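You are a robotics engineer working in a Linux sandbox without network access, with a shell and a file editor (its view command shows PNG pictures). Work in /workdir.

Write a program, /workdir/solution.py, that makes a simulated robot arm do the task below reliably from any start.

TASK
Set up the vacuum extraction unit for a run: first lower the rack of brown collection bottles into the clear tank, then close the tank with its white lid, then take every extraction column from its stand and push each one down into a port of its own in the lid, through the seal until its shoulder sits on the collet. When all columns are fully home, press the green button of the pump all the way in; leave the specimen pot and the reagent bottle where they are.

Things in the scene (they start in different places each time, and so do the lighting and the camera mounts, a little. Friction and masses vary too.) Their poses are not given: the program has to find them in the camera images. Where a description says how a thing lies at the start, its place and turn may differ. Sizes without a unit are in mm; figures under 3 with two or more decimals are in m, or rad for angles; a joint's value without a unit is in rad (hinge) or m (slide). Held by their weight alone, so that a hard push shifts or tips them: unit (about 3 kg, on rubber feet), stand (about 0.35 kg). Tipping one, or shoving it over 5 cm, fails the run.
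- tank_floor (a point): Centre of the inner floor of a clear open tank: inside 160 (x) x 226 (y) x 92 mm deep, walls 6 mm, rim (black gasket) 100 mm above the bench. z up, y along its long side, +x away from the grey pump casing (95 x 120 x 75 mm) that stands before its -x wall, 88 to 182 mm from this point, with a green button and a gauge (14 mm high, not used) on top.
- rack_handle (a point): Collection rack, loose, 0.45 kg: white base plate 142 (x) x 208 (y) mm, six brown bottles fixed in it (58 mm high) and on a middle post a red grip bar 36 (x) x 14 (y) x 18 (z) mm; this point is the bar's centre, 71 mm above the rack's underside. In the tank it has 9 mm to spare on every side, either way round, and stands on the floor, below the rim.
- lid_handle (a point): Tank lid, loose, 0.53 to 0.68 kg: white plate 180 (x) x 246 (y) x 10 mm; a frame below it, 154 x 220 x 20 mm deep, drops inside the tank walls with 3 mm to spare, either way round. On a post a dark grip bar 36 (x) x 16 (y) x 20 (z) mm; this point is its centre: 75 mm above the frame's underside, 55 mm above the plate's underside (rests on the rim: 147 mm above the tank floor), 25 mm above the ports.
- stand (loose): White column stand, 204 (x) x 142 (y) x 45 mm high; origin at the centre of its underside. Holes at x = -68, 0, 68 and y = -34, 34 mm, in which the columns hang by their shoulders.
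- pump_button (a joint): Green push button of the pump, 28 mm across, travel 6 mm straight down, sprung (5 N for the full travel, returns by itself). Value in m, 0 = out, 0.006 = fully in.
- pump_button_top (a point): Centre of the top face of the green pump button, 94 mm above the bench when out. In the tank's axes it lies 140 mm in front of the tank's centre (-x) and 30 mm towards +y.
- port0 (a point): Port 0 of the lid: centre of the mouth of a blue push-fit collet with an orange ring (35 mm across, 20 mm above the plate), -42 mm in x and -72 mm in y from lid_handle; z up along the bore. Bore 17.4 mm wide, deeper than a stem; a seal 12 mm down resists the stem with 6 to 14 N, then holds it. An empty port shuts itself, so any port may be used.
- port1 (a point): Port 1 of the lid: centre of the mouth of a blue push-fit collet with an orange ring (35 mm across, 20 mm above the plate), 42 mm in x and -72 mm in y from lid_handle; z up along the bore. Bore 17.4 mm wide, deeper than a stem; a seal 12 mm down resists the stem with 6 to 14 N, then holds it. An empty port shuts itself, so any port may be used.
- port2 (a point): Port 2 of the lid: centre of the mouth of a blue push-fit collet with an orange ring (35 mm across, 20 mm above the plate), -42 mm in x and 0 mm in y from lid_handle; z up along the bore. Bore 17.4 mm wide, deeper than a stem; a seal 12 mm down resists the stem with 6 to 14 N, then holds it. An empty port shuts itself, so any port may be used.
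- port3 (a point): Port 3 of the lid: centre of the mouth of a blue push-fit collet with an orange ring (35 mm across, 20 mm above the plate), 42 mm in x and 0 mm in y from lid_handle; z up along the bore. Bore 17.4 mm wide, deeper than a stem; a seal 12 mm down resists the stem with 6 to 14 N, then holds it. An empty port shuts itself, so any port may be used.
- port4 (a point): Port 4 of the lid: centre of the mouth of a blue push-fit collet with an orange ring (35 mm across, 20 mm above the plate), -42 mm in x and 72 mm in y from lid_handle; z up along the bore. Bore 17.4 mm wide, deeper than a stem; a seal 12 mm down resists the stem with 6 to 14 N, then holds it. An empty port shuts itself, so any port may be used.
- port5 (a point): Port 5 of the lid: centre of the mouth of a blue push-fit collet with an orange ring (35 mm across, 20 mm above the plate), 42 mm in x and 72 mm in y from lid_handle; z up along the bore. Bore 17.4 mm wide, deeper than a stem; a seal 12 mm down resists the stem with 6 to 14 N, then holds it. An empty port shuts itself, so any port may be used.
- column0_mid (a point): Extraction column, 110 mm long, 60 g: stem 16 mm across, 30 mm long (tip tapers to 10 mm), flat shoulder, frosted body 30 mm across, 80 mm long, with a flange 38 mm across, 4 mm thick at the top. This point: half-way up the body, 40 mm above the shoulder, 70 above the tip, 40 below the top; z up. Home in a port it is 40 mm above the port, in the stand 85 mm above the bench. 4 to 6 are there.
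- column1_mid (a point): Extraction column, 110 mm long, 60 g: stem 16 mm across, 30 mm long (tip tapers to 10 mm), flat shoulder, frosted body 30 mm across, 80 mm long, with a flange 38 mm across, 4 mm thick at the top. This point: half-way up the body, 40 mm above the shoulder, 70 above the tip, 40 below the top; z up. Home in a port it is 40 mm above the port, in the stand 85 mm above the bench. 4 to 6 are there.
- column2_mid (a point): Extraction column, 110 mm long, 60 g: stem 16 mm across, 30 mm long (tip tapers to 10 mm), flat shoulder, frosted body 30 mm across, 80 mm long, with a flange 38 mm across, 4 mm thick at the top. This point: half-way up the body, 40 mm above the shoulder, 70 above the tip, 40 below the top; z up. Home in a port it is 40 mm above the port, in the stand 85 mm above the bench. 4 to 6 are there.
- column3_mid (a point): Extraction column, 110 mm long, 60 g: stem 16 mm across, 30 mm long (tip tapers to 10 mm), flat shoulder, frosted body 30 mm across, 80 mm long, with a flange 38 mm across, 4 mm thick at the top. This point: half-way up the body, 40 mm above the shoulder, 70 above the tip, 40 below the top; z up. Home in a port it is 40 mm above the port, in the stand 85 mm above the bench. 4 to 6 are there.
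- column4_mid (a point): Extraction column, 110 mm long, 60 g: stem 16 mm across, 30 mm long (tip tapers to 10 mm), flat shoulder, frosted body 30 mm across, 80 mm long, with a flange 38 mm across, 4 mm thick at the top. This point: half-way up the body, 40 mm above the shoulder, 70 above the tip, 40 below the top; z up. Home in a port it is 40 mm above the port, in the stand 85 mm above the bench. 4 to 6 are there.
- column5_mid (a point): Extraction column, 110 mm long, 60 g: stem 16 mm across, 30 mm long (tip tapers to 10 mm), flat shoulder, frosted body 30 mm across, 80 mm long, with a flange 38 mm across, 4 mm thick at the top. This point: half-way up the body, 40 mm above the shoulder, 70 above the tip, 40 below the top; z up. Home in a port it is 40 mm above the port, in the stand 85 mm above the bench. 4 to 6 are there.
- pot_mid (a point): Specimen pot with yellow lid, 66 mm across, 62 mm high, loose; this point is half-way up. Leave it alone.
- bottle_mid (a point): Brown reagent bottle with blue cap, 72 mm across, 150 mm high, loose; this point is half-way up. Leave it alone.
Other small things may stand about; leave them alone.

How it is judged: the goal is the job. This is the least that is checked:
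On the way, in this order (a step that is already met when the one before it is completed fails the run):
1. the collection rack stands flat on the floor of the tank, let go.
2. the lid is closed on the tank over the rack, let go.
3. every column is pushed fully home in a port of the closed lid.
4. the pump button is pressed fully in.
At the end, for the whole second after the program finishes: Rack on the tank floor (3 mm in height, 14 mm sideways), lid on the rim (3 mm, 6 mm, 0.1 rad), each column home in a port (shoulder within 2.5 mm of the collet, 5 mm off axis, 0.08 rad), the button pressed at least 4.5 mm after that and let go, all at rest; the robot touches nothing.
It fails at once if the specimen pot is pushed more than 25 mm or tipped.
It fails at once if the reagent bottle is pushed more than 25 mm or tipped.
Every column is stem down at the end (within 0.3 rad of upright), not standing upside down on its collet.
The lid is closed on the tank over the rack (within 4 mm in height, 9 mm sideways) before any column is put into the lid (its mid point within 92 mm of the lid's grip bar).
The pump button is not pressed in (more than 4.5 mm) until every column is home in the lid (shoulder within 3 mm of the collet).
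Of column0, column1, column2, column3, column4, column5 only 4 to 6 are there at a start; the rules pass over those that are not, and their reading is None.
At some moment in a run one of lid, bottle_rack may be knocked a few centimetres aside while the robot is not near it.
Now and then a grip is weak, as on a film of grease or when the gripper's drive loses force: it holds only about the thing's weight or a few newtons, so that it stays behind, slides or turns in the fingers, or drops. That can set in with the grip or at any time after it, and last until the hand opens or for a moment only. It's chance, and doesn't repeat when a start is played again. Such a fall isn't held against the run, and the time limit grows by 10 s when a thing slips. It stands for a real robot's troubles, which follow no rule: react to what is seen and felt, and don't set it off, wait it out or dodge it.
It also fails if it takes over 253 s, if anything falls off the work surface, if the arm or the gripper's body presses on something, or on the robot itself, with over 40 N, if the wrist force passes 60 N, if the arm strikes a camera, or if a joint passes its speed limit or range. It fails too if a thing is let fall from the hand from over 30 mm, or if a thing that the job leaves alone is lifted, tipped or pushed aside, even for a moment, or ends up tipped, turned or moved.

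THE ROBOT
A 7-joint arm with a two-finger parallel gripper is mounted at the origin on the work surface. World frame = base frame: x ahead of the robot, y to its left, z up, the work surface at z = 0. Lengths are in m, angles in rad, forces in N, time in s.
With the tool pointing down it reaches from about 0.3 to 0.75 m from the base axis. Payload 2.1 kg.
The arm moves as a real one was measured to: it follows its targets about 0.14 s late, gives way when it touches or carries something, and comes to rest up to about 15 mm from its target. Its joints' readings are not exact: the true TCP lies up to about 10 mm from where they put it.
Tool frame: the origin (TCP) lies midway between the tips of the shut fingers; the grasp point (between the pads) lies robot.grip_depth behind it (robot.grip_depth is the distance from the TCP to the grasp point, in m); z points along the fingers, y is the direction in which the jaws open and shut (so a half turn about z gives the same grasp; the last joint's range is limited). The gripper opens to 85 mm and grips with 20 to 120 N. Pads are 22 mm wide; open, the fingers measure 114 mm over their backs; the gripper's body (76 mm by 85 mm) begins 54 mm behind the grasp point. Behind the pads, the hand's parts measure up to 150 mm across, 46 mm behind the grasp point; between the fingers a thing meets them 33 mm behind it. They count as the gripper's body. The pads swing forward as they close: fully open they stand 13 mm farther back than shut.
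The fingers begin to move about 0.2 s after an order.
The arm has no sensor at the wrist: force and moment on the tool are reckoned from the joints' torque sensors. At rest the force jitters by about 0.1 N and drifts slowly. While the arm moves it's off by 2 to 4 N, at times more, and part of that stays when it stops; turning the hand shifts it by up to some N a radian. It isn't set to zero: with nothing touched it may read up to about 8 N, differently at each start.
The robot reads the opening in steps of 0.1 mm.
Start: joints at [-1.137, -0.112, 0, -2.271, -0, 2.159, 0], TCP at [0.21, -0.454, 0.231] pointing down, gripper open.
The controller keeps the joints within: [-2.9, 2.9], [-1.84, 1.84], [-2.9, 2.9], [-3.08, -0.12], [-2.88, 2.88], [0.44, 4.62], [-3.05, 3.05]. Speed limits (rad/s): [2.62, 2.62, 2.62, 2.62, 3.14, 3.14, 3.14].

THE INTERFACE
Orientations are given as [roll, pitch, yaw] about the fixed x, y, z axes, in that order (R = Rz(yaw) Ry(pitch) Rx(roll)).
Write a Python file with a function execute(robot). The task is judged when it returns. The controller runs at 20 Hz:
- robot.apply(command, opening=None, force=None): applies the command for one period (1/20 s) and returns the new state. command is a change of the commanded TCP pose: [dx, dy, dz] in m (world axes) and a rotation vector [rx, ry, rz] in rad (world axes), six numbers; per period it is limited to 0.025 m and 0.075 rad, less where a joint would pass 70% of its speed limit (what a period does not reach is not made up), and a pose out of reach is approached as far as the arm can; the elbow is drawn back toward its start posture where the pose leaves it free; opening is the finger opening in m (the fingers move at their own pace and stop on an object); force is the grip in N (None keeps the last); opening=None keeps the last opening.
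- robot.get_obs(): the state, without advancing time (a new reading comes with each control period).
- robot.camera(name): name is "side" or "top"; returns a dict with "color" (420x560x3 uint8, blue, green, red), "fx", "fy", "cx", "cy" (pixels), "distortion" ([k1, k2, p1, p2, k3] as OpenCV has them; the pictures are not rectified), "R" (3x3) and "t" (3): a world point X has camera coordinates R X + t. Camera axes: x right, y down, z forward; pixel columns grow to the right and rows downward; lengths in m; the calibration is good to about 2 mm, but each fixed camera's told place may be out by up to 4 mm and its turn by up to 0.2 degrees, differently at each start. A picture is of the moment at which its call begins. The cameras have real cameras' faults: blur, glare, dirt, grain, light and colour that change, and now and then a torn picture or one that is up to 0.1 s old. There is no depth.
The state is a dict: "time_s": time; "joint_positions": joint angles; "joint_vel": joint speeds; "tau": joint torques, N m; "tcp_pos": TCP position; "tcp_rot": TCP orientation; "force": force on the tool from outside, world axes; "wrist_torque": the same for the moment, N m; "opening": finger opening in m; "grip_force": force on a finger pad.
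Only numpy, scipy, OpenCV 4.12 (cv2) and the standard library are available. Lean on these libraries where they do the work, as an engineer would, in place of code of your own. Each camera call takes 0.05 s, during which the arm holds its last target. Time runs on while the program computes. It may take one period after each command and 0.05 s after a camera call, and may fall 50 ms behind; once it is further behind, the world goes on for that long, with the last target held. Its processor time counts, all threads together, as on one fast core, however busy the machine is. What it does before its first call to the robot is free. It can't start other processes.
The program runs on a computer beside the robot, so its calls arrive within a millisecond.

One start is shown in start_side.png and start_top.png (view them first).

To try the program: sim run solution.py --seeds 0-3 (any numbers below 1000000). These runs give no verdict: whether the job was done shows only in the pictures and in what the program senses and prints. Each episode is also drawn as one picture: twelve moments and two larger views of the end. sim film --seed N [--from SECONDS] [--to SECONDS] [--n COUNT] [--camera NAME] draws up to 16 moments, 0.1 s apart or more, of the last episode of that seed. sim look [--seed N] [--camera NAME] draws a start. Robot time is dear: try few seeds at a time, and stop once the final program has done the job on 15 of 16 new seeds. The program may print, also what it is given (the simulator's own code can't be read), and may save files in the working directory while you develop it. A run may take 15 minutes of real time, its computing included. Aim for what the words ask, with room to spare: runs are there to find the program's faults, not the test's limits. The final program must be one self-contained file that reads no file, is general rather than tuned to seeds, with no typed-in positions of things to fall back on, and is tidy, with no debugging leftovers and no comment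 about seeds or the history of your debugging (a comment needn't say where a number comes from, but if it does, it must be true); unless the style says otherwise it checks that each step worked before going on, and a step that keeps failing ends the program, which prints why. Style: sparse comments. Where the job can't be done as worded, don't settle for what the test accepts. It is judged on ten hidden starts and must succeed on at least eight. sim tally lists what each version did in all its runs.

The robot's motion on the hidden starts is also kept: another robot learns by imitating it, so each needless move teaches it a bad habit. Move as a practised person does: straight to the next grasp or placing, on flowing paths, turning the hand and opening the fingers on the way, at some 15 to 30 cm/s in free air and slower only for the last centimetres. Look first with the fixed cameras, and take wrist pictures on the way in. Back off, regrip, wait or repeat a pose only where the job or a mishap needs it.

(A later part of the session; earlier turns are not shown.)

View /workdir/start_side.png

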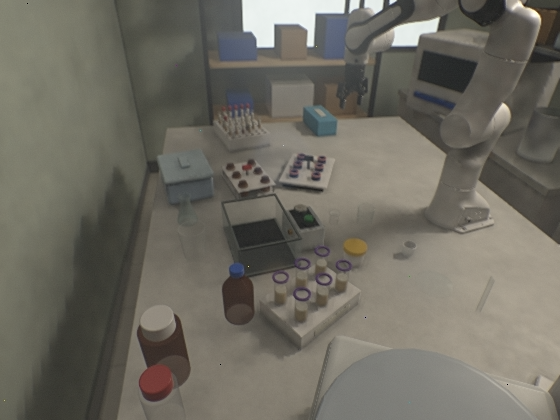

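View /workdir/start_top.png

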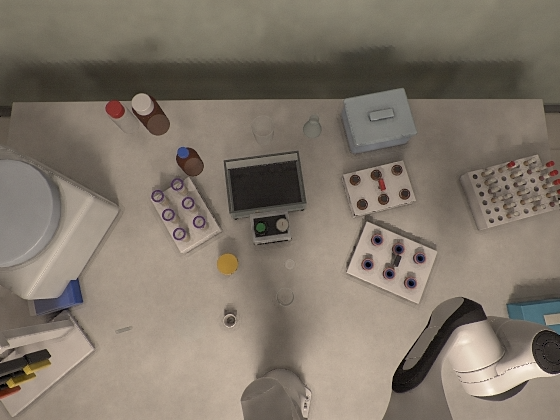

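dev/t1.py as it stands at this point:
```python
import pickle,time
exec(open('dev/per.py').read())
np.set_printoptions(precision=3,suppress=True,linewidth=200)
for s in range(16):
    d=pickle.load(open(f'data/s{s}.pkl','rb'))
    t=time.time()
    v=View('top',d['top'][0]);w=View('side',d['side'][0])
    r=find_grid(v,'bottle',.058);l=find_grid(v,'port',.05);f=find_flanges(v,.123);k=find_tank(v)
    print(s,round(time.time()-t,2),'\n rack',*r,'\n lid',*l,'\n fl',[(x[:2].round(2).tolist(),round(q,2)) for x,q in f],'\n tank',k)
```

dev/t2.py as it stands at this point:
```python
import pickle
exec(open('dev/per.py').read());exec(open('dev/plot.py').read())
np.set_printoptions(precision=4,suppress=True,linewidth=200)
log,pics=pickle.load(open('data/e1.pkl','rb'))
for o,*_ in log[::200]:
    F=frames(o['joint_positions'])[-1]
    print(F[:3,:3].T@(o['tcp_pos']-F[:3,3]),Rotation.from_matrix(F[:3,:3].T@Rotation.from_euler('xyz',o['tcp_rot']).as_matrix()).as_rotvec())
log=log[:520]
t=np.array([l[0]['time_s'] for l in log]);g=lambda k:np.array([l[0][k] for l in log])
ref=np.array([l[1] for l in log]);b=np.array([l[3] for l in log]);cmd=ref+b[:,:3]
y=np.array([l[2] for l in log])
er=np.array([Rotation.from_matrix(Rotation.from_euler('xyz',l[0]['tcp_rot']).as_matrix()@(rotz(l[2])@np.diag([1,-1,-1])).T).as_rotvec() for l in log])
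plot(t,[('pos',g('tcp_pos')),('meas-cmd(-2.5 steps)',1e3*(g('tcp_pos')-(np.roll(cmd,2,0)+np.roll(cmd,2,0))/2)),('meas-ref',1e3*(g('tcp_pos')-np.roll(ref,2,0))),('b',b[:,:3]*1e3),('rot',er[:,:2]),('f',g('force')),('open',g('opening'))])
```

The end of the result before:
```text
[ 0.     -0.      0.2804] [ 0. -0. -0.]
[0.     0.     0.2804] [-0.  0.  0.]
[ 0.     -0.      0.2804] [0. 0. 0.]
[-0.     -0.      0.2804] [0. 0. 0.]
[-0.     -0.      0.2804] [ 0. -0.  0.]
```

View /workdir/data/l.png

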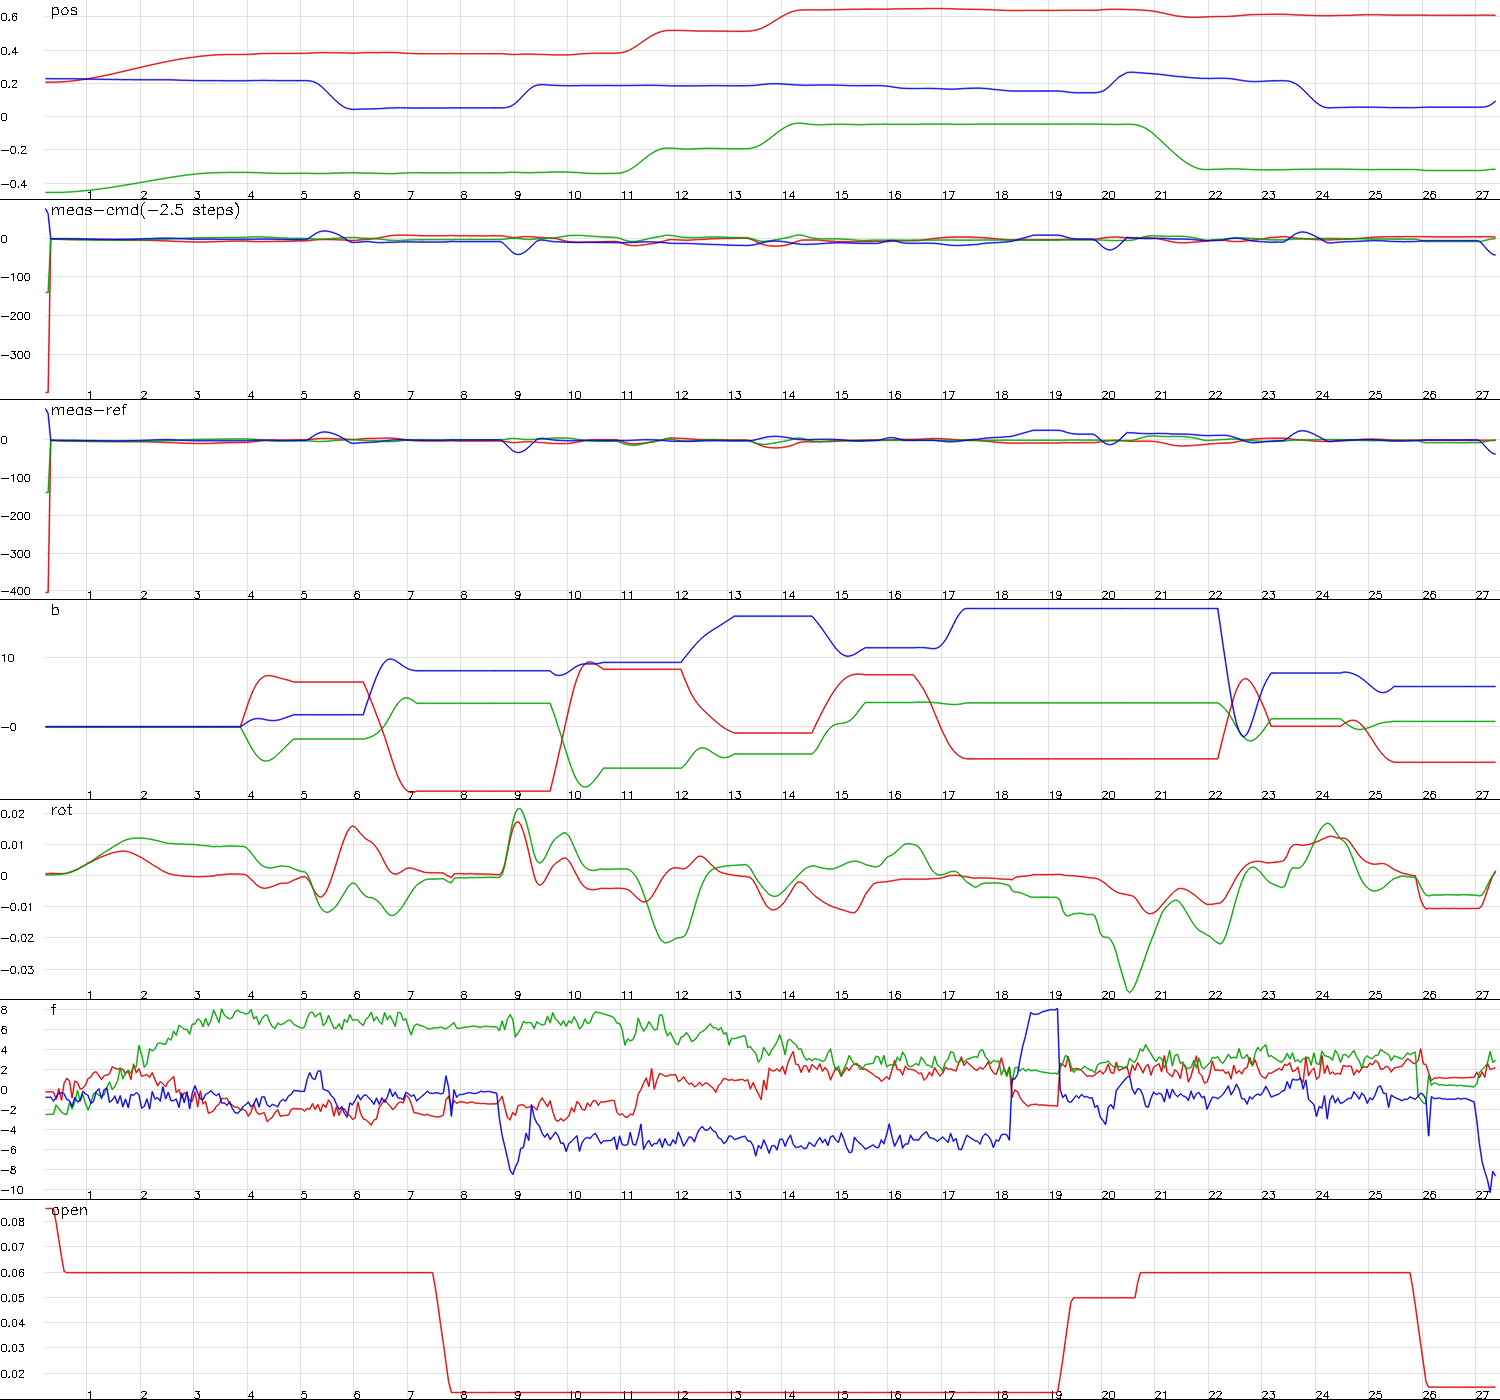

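```bash
cd /workdir; cat > dev/t3.py <<'E'
import pickle
exec(open('dev/per.py').read());exec(open('dev/plot.py').read())
np.set_printoptions(precision=4,suppress=True,linewidth=200)
log,pics=pickle.load(open('data/e1.pkl','rb'))
t=np.array([l[0]['time_s'] for l in log]);g=lambda k:np.array([l[0][k] for l in log])
Q=g('joint_positions');q0=np.array([-1.137, -0.112, 0, -2.271, -0, 2.159, 0])
def fk(q):
    F=frames(q);p=F[-1,:3,3]+F[-1,:3,2]*.2804
    return p,F[-1,:3,:3],np.vstack([np.cross(F[:,:3,2],p-F[:,:3,3]).T,F[:,:3,2].T])
E=[]
for l,q in zip(log,Q):
    pc=l[1]+l[3][:3];Rc=rot(l[3][3:])@rotz(l[2])@np.diag([1,-1,-1]);x=q.copy()
    for i in range(3):
        p,R,J=fk(x);x+=np.linalg.pinv(J)@np.r_[pc-p,Rotation.from_matrix(Rc@R.T).as_rotvec()]
    E.append(x-q)
E=np.array(E);V=g('joint_vel')
print(Q[::60])
for j in range(7):
    m=abs(V[:,j])>.02
    A=np.c_[np.sign(V[:,j]),V[:,j],np.gradient(V[:,j])/.05,np.ones(len(t))][m];c=np.linalg.lstsq(A,E[m,j],rcond=None)[0]
    print(j,c,(A@c-E[m,j]).std())
plot(t,[(f'j{j+1} err, .14 vel',np.c_[E[:,j],V[:,j]*.14].clip(-.03,.03)) for j in range(7)])
E
python3 dev/t3.py
```

View /workdir/data/l.png

```text
[[-1.137  -0.1104  0.     -2.2705 -0.      2.1591  0.    ]
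 [-0.8097 -0.0913  0.0703 -2.2788 -0.      2.1804 -1.8147]
 [-0.7655  0.2566  0.0437 -2.35    0.0034  2.6043 -1.9091]
 [-0.737  -0.0553  0.0149 -2.3068 -0.0054  2.2497 -1.9077]
 [-0.4816  0.0893  0.1324 -2.145  -0.0094  2.2311 -0.905 ]
 [-0.142   0.3756  0.0867 -1.7373 -0.0395  2.1083  0.0263]
 [-0.1075  0.3822  0.0447 -1.8178 -0.0195  2.2063  0.0063]
 [-0.4105  0.4135 -0.0838 -1.5705  0.0392  2.005  -0.5168]
 [-0.4429  0.6668 -0.0386 -1.6257  0.0392  2.2937 -0.5105]
 [-0.4511  0.4802 -0.0284 -1.5769  0.0155  2.0576 -0.4986]
 [-0.2568  0.3659  0.0337 -1.7437 -0.0161  2.1148 -0.1823]
 [-0.0969  0.3884  0.0351 -1.7617 -0.02    2.1506  0.008 ]
 [-0.0844  0.2979  0.0226 -1.6636 -0.0199  2.0004  0.008 ]
 [ 0.4278 -0.2171  0.2037 -2.3347  0.0515  2.1208  1.2292]
 [ 0.5598  0.0993  0.0768 -2.4816 -0.0184  2.5754  1.2798]]
0 [ 0.0009  0.1242  0.0126 -0.0007] 0.0053776583528939315
1 [ 0.0227  0.1413  0.0194 -0.0175] 0.011638310236507441
2 [-0.0015  0.1333  0.006   0.0023] 0.005211976497353627
3 [0.018  0.1846 0.0109 0.0009] 0.01851273956318589
4 [ 0.0227  0.1244  0.0093 -0.001 ] 0.009983719691209437
5 [ 0.0203  0.1286  0.0091 -0.007 ] 0.011958821233440468
6 [0.0202 0.133  0.0058 0.0029] 0.012804323762314933
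```

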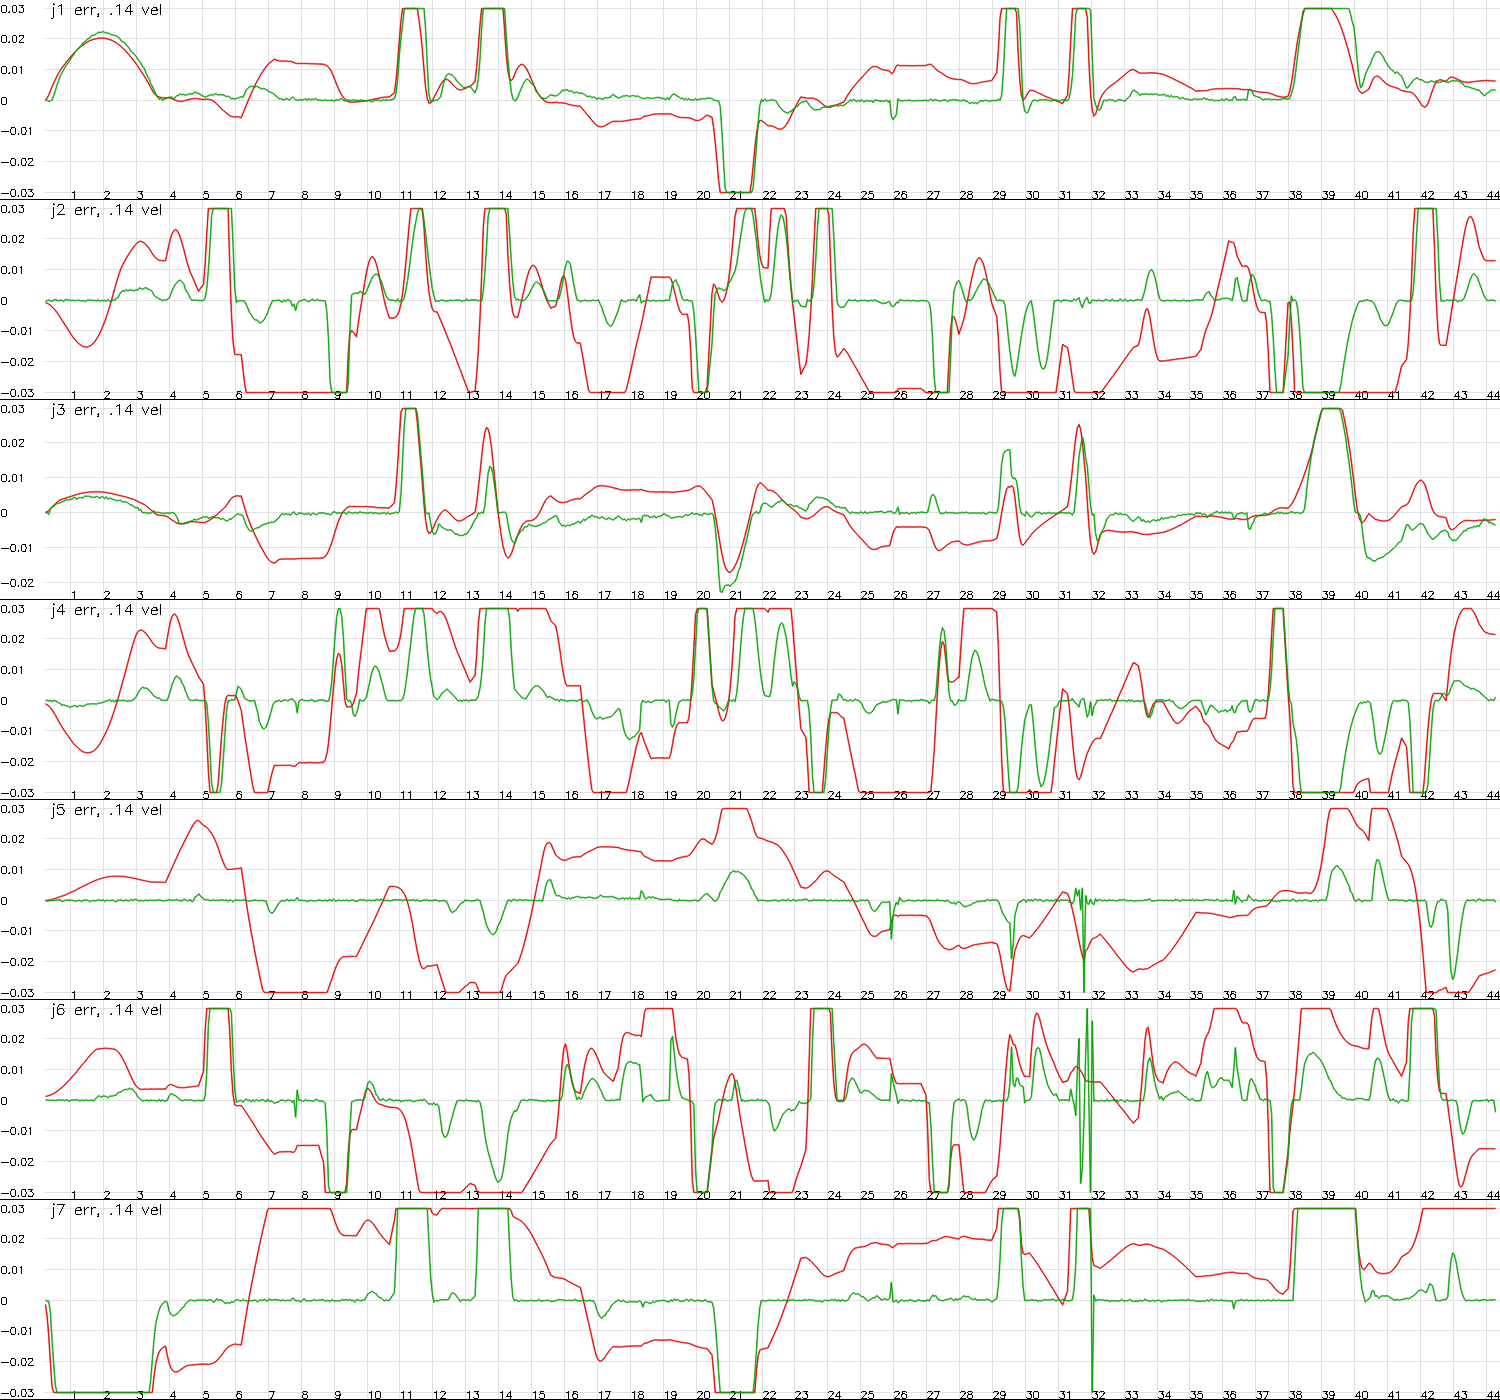

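```bash
cd /workdir; cat > dev/t4.py <<'E'
import pickle
from scipy.optimize import least_squares
exec(open('dev/per.py').read());exec(open('dev/plot.py').read())
np.set_printoptions(precision=3,suppress=True,linewidth=200)
log,pics=pickle.load(open('data/e1.pkl','rb'))
t=np.array([l[0]['time_s'] for l in log]);g=lambda k:np.array([l[0][k] for l in log])
Q=g('joint_positions');V=g('joint_vel');q0=np.array([-1.137, -0.112, 0, -2.271, -0, 2.159, 0])
def fk(q,L=.2804):
    F=frames(q);p=F[-1,:3,3]+F[-1,:3,2]*L
    return p,F[-1,:3,:3],np.vstack([np.cross(F[:,:3,2],p-F[:,:3,3]).T,F[:,:3,2].T])
def qd(k):
    x=q0.copy();out=[]
    for l in log:
        pc=l[1]+l[3][:3];Rc=rot(l[3][3:])@rotz(l[2])@np.diag([1,-1,-1])
        p,R,J=fk(x);x=x+k*(np.eye(7)-np.linalg.pinv(J)@J)@(q0-x)
        for i in range(2):
            p,R,J=fk(x);x=x+np.linalg.pinv(J)@np.r_[pc-p,Rotation.from_matrix(Rc@R.T).as_rotvec()]
        out.append(x)
    return np.array(out)
mass=[4.97,.65,3.23,3.59,1.23,1.67,.74+1.1];com=[[0,0,-.05],[0,-.03,0],[.03,.04,-.07],[-.05,.1,.03],[-.01,.04,-.04],[.06,-.01,-.01],[0,0,.13]]
def Mq(q):
    F=frames(q);M=np.zeros((7,7))
    for i in range(7):
        c=F[i,:3,3]+F[i,:3,:3]@com[i];Jv=np.cross(F[:,:3,2],c-F[:,:3,3]).T;Jv[:,i+1:]=0;Jw=F[:,:3,2].T.copy();Jw[:,i+1:]=0
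        M+=mass[i]*Jv.T@Jv+.004*mass[i]*Jw.T@Jw
    return M
if __name__=='__main__':
  Acc=np.gradient(V,t,axis=0);MA=np.array([Mq(q)@a for q,a in zip(Q,Acc)])
  Jt=np.array([fk(q)[2] for q in Q])
  W=np.where((t>8.9)&(t<18.1),4.4,0)+np.where((t>27.1)&(t<35.5),5.8,0)
  ok=~(((t>18.1)&(t<19.4))|((t>29)&(t<32.3))|((t>35.4)&(t<37.6))|((t>25.6)&(t<27.2))|(t>43.8))
  for k in (.02,.05,.1,.2):
   D=qd(k)
   for L in(.107,.2804):
    Jf=np.array([fk(q,L)[2] for q in Q])
    def tq(x):
        E=D-Q-x[33]*np.gradient(D,t,axis=0)
        a=np.einsum('nij,nj->ni',Jf,E)*np.repeat(x[0:2],3)-np.einsum('nij,nj->ni',Jf,V)*np.repeat(x[2:4],3)
        return np.einsum('nij,ni->nj',Jf,a)+x[4:11]*E-x[11:18]*V-MA-x[25:32]*Acc-Jt[:,2]*W[:,None]
    x0=np.r_[500,15,37,2,40,30,50,25,35,25,10,4,6,5,5,3,2,1,np.ones(7)*.6,np.ones(7)*.1,0,.02]
    m=(abs(V)>.015)&ok[:,None]
    def res(x): return np.r_[(tq(x)-x[18:25]*np.sign(V))[m],(x-x0)/(abs(x0)+.02)*np.r_[np.ones(4)*.5,np.ones(7)*3,np.ones(23)*.5]]
    r=least_squares(res,x0,loss='soft_l1',f_scale=.2);x=r.x
    print(k,L,round(r.cost,2),x[:4],x[4:11],x[11:18],'f',x[18:25],x[25:32],x[33])
    if k==.05 and L==.107: plot(t,[(f'j{j+1}',np.c_[tq(x)[:,j].clip(-3,3),np.tanh(V[:,j]/.02)*x[18+j]]) for j in range(7)])
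E
python3 dev/t4.py
```

View /workdir/data/l.png

```text
0.02 0.107 154.74 [91.869 -6.482 17.96  -1.728] [ 0.033 -6.794 -0.367  8.403  1.125 -3.958 -0.122] [ 1.704 -2.193  1.266  1.278  1.068 -0.532  0.038] f [ 0.038  0.639  0.036  0.006 -0.168 -0.267 -0.092] [-0.888 -1.32  -0.917 -0.047  0.044 -0.092 -0.082] -0.1187514849909579
0.02 0.2804 166.79 [32.26  -3.556  7.072 -1.142] [-0.033  0.839 -0.212 -0.573  0.352 -4.449 -0.045] [ 1.586 -0.345  1.093 -1.51   0.335 -0.842  0.038] f [-0.017  0.453  0.046 -0.122 -0.071 -0.211 -0.053] [-1.508 -1.428 -1.354 -0.653  0.034 -0.076 -0.061] -0.1707742508326311
0.05 0.107 157.57 [76.661 -5.998 16.931 -1.78 ] [-0.007 -6.988 -0.3    4.348  1.229 -4.029 -0.065] [ 1.459 -2.343  0.998 -0.126  1.234 -0.6    0.052] f [ 0.044  0.493  0.037  0.019 -0.163 -0.262 -0.088] [-0.936 -1.401 -0.927 -0.167  0.046 -0.108 -0.09 ] -0.14896131893100326
0.05 0.2804 167.97 [28.445 -3.536  6.555 -1.191] [ 0.014 -0.022 -0.248 -2.342  0.444 -4.058 -0.017] [ 1.541 -0.533  0.827 -2.292  0.438 -0.777  0.049] f [-0.025  0.375  0.055 -0.108 -0.077 -0.202 -0.054] [-1.53  -1.476 -1.375 -0.742  0.034 -0.07  -0.064] -0.18606838917946353
0.1 0.107 158.62 [68.884 -5.793 16.184 -1.828] [-0.022 -6.749 -0.278  2.789  1.292 -4.046 -0.055] [ 1.382 -2.28   0.839 -0.709  1.311 -0.668  0.056] f [ 0.045  0.429  0.038  0.022 -0.162 -0.259 -0.087] [-0.964 -1.435 -0.936 -0.22   0.047 -0.111 -0.096] -0.16774820098476406
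0.1 0.2804 168.01 [27.292 -3.519  6.642 -1.241] [ 0.052 -0.412 -0.281 -2.784  0.497 -3.774 -0.013] [ 1.561 -0.627  0.724 -2.562  0.491 -0.753  0.05 ] f [-0.035  0.349  0.061 -0.099 -0.079 -0.197 -0.055] [-1.511 -1.495 -1.36  -0.752  0.035 -0.068 -0.069] -0.2029751727318467
0.2 0.107 158.78 [65.608 -5.655 15.84  -1.839] [-0.03  -6.644 -0.269  2.521  1.303 -4.034 -0.061] [ 1.357 -2.187  0.735 -0.818  1.334 -0.716  0.054] f [ 0.047  0.399  0.039  0.02  -0.161 -0.253 -0.085] [-0.974 -1.454 -0.941 -0.221  0.049 -0.112 -0.098] -0.17737777569159766
0.2 0.2804 167.58 [27.141 -3.437  6.941 -1.261] [ 0.077 -0.619 -0.3   -2.703  0.505 -3.557 -0.016] [ 1.597 -0.661  0.708 -2.598  0.499 -0.742  0.047] f [-0.043  0.341  0.065 -0.098 -0.079 -0.191 -0.054] [-1.483 -1.507 -1.338 -0.729  0.036 -0.068 -0.071] -0.21849498637581688
```

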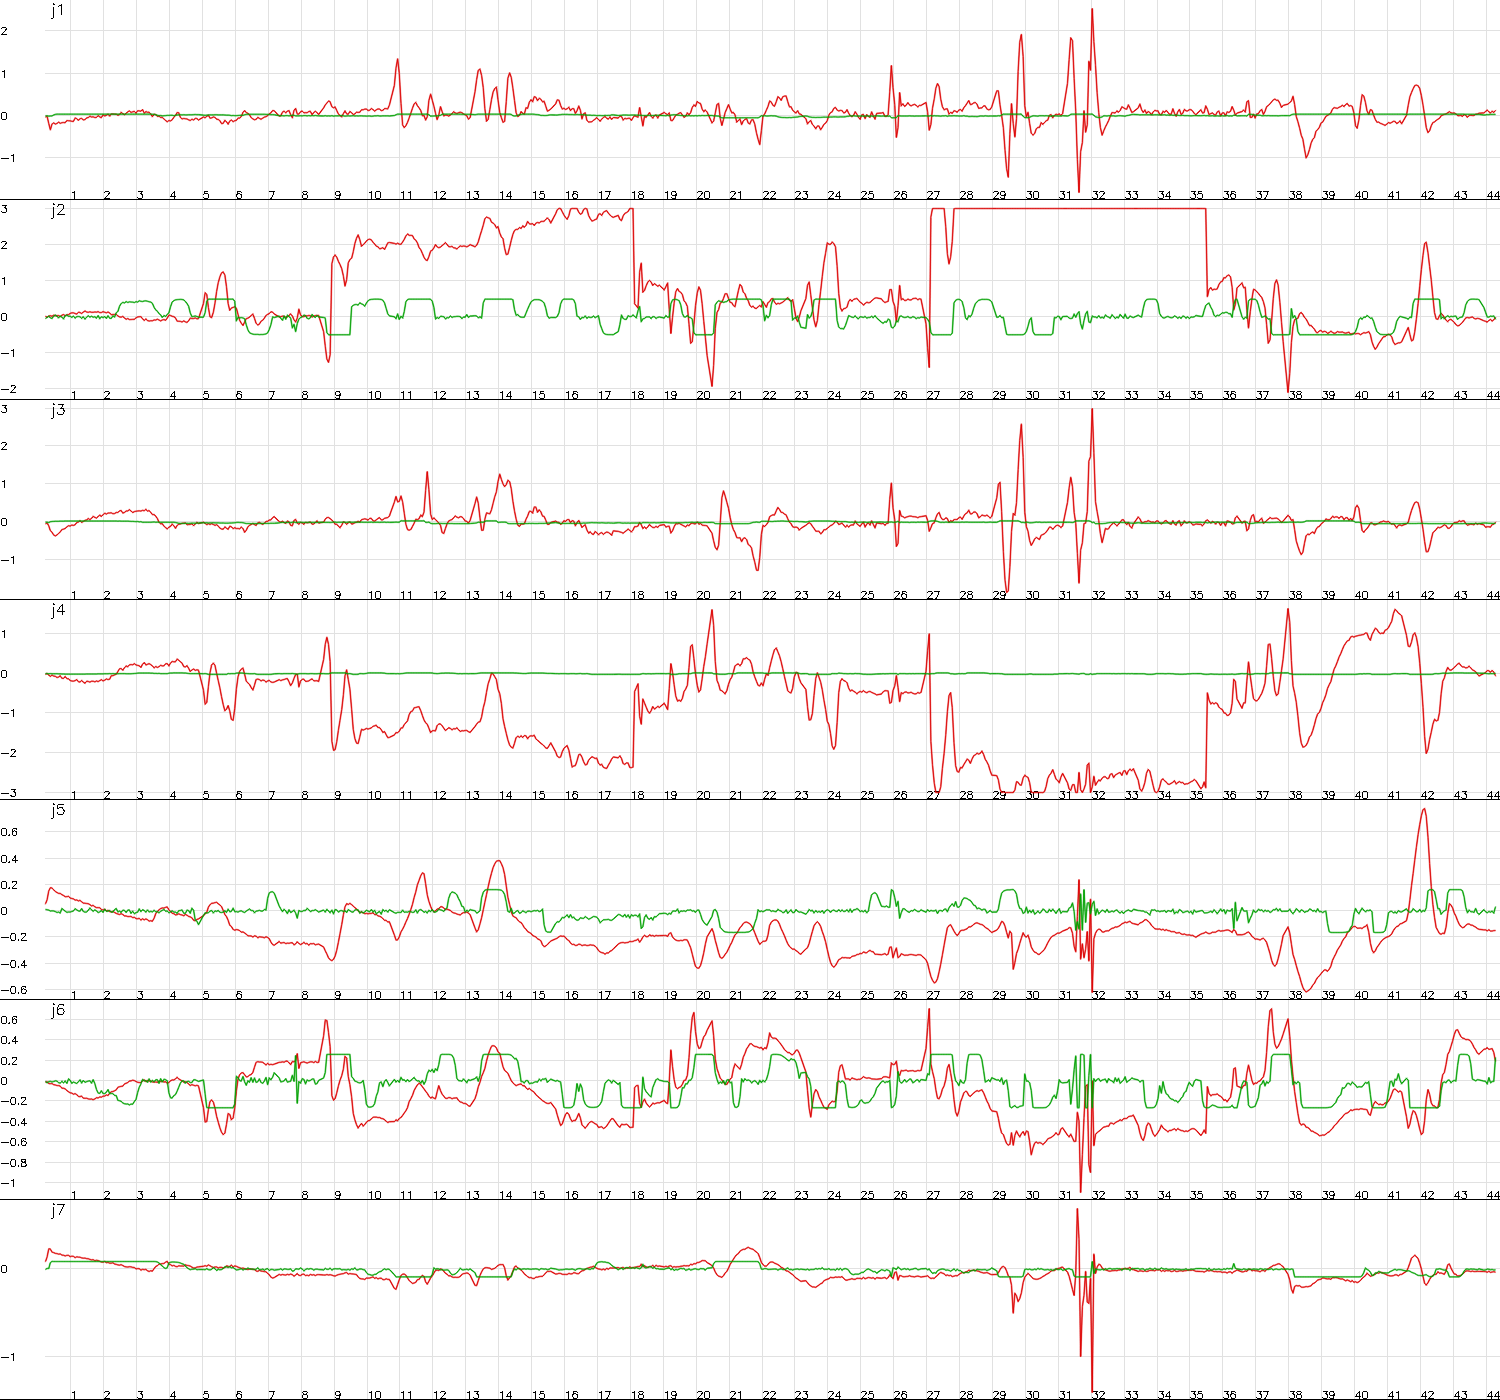

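```bash
cd /workdir; cat > dev/t5.py <<'E'
__name__='x'
exec(open('dev/t4.py').read())
W=np.where((t>8.8)&(t<18.2),4.4,0)+np.where((t>27.1)&(t<35.5),5.8,0)
ok=~(((t>18.1)&(t<20))|((t>29)&(t<32.6))|((t>35.4)&(t<38))|((t>25.6)&(t<27.4))|(t>43.8))
Ms=np.array([Mq(q) for q in Q]);Jt=np.array([fk(q)[2] for q in Q])
dts=np.diff(t,prepend=t[0]-.05)
def sim(X,D,Jf):
    B=len(X);q=np.tile(Q[0],(B,1));v=np.zeros((B,7));out=[];d=np.tile(D[0],(B,1));I=np.eye(7);h=.0125;fr=np.zeros((B,7))
    for n in range(len(t)):
        J=Jf[n];A=J[:3].T@J[:3];C=J[3:].T@J[3:]
        K=X[:,0,None,None]*A+X[:,1,None,None]*C+X[:,4:11,None]*I
        Dm=X[:,2,None,None]*A+X[:,3,None,None]*C+X[:,11:18,None]*I
        M=Ms[n]+X[:,25:32,None]*I;Hi=np.linalg.inv(M+h*Dm)
        f=X[:,18:25]+X[:,33,None]*abs(TAU[n])
        ns=int(round(dts[n]/h))
        for s in range(ns):
            d+=((D[n] if s>=ns-4 else D[n-1])-d)*(1-np.exp(-h/X[:,32,None]))
            v=(Hi@((M@v[...,None])+h*(K@(d-q)[...,None]+(fr-Jt[n,2]*W[n])[...,None])))[...,0]
            for it in range(2):
              for j in range(7):
                new=np.clip(fr[:,j]-v[:,j]/(h*Hi[:,j,j]),-f[:,j],f[:,j]);v+=h*Hi[:,:,j]*(new-fr[:,j])[:,None];fr[:,j]=new
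            q=q+h*v
        if not ok[n]: q=np.tile(Q[n],(B,1));v=np.tile(V[n],(B,1))
        out.append(q-Q[n])
    return np.array(out)
TAU=g('tau')
x0=np.r_[500,15,37,2,40,30,50,25,35,25,10,4,6,5,5,3,2,1,.5,1,.5,1,.7,.4,.4,np.ones(7)*.15,.02,.01]
import sys
k=float(sys.argv[1]);L=float(sys.argv[2])
D=qd(k);Jf=np.array([fk(q,L)[2] for q in Q])
def R(Z):
    e=np.einsum('nij,nbj->bni',Jt,sim(x0*np.exp(Z),D,Jf))*np.repeat([1e3,300],3)
    return np.c_[e.reshape(len(Z),-1),Z*4]
r=least_squares(lambda z:R(z[None])[0],x0*0,lambda z:(lambda a:(a[1:]-a[0]).T/.02)(R(np.vstack([z,z+.02*np.eye(len(z))]))),max_nfev=14,loss='soft_l1')
x=x0*np.exp(r.x);print(k,L,round(r.cost),x[:4],x[4:11],x[11:18],'f',x[18:25],x[25:32],x[32:],r.fun[:-34].reshape(-1,6).std(0))
np.save(f'data/dyn_{k}_{L}.npy',x)
E
export OMP_NUM_THREADS=1 OPENBLAS_NUM_THREADS=1; for a in "0.02 0.107" "0.05 0.107" "0.02 0.2804" "0.05 0.2804"; do python3 dev/t5.py $a & done; wait
```

```text
0.05 0.107 15970 [1176.455   26.628  105.224    2.998] [55.048 18.616 43.566 28.488 23.514 23.188 17.55 ] [3.665 9.229 4.762 9.212 1.775 1.132 1.428] f [0.411 0.999 0.308 1.107 0.856 0.69  0.446] [0.154 0.159 0.19  0.164 0.137 0.138 0.067] [0.083 0.01 ] [ 3.058  4.07  15.715  8.976  4.048  1.695]
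0.02 0.107 14733 [1107.304   26.005   92.004    2.602] [54.289 10.739 43.845 33.331 32.398 21.351 19.53 ] [4.932 7.434 5.559 7.725 2.569 0.699 1.602] f [0.395 1.451 0.254 1.164 1.074 0.603 0.504] [0.147 0.21  0.203 0.174 0.194 0.152 0.061] [0.089 0.01 ] [ 2.991  3.99  12.825  7.499  3.971  1.673]
0.02 0.2804 14934 [959.777  21.646  95.471   2.696] [43.708 18.938 57.752 30.051 27.252 23.097 12.576] [5.384 7.808 3.826 5.189 3.071 1.361 1.277] f [0.467 1.078 0.441 1.064 1.021 1.033 0.372] [0.155 0.157 0.181 0.16  0.162 0.169 0.071] [0.076 0.012] [ 3.269  4.428 12.818  7.048  4.04   1.863]
0.05 0.2804 16168 [998.338  23.523 113.15    2.871] [42.661 22.689 61.844 27.157 28.464 24.102 13.543] [5.238 9.399 3.942 6.106 3.11  1.607 1.59 ] f [0.428 0.881 0.431 0.924 1.058 1.242 0.378] [0.158 0.148 0.179 0.157 0.156 0.157 0.079] [0.064 0.011] [ 3.493  4.608 15.634  8.46   4.158  1.727]
```

```bash
cd /workdir; sed '/^r=least/,$d' dev/t5.py > dev/t6.py; cat >> dev/t6.py <<'E'
x=np.load('data/dyn_0.02_0.107.npy');e=sim(np.array([x,x0]),D,Jf)
c=np.einsum('nij,nbj->bni',Jt,e)
cmd=np.array([l[1]+l[3][:3] for l in log])
plot(t,[('res',c[0,:,:3]*1e3),('res0',c[1,:,:3]*1e3),('jres',e[:,0]),('cmd-meas',((cmd-g('tcp_pos')-.14*np.einsum('nij,nj->ni',Jt,V)[:,:3])*1e3)),('pos',g('tcp_pos')),('q3',np.c_[D[:,2],Q[:,2]]),('F',g('force'))])
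E
python3 dev/t6.py 0.02 0.107
```

View /workdir/data/l.png

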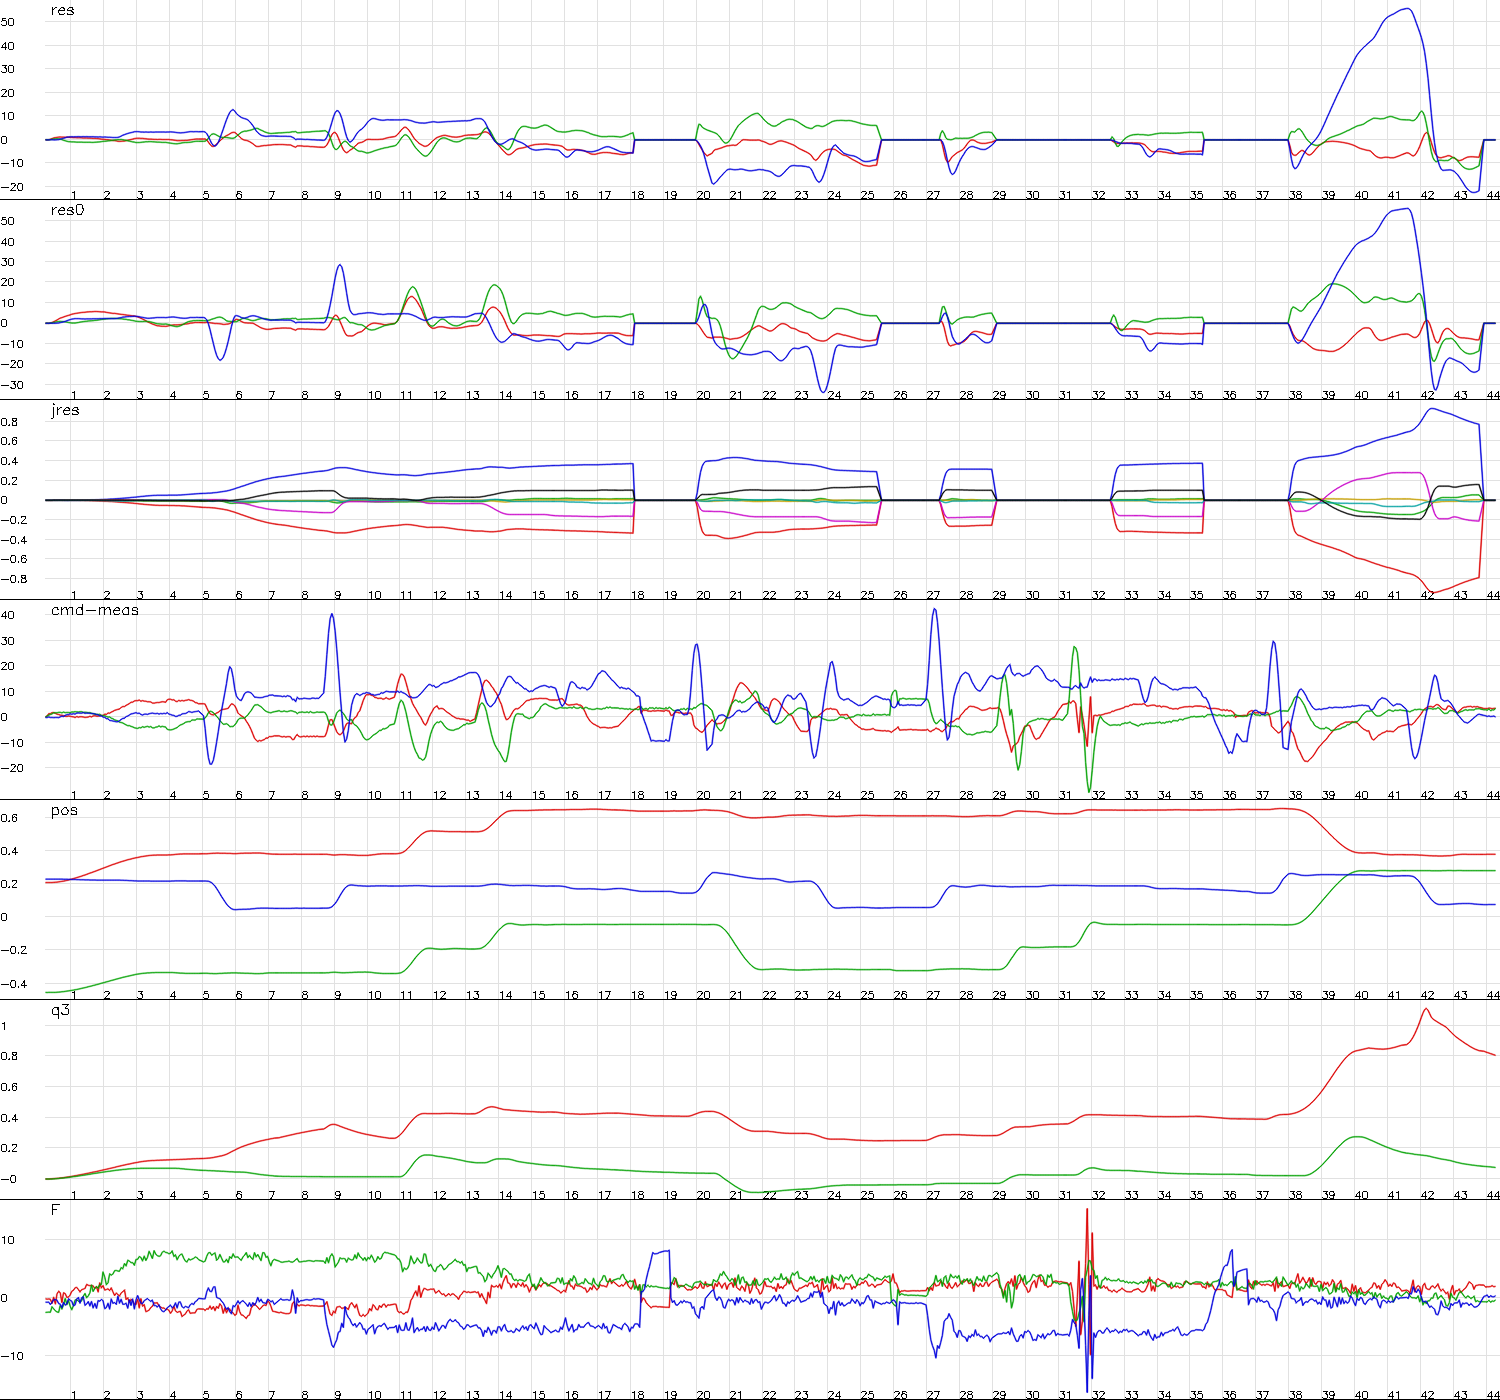

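```bash
cd /workdir; sed -i 's/@(q0-x)/@((q0-x)*[0,0,1,0,0,0,0])/' dev/t4.py; export OMP_NUM_THREADS=1 OPENBLAS_NUM_THREADS=1; for a in "0.03 0.107" "0.05 0.107" "0.04 0.107" "0.04 0.2804"; do python3 dev/t5.py $a & done; wait; sed -i 's/dyn_0.02_0.107/dyn_0.04_0.107/' dev/t6.py; python3 dev/t6.py 0.04 0.107
```

View /workdir/data/l.png

```text
0.03 0.107 2073 [294.524  16.295  30.921   2.511] [38.842  9.635 51.835 31.177 37.631 14.835  9.512] [10.644  3.004  6.562  7.275  2.996  1.634  1.35 ] f [0.355 0.56  0.382 0.48  1.178 0.328 0.383] [0.157 0.077 0.181 0.261 0.127 0.028 0.084] [0.026 0.009] [0.998 0.62  1.958 0.773 0.624 0.473]
0.04 0.107 1978 [298.053  16.039  32.261   2.452] [35.204  5.76  49.042 29.549 36.769 13.814  8.764] [8.633 2.215 5.896 7.028 2.786 1.495 1.252] f [0.481 0.485 0.567 0.394 1.164 0.305 0.404] [0.156 0.009 0.224 0.338 0.112 0.008 0.085] [0.025 0.011] [0.946 0.572 2.008 0.628 0.617 0.561]
0.04 0.2804 2892 [242.78   14.122  25.387   2.16 ] [40.667 25.626 47.046 24.227 38.687 26.368  9.911] [5.965 4.859 6.288 5.581 3.612 3.275 1.495] f [0.753 0.67  0.883 0.5   1.287 0.605 0.362] [0.138 0.147 0.142 0.169 0.143 0.135 0.096] [0.023 0.008] [1.66  1.265 2.141 0.745 0.842 0.735]
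0.05 0.107 1967 [308.519  14.208  33.997   2.181] [21.997  3.908 44.669 28.811 36.527 14.148  8.535] [5.812 1.906 5.46  6.886 2.576 1.567 1.238] f [0.442 0.456 0.723 0.395 1.135 0.295 0.346] [0.12  0.007 0.172 0.32  0.155 0.008 0.075] [0.025 0.011] [0.97  0.601 1.983 0.515 0.685 0.492]
```

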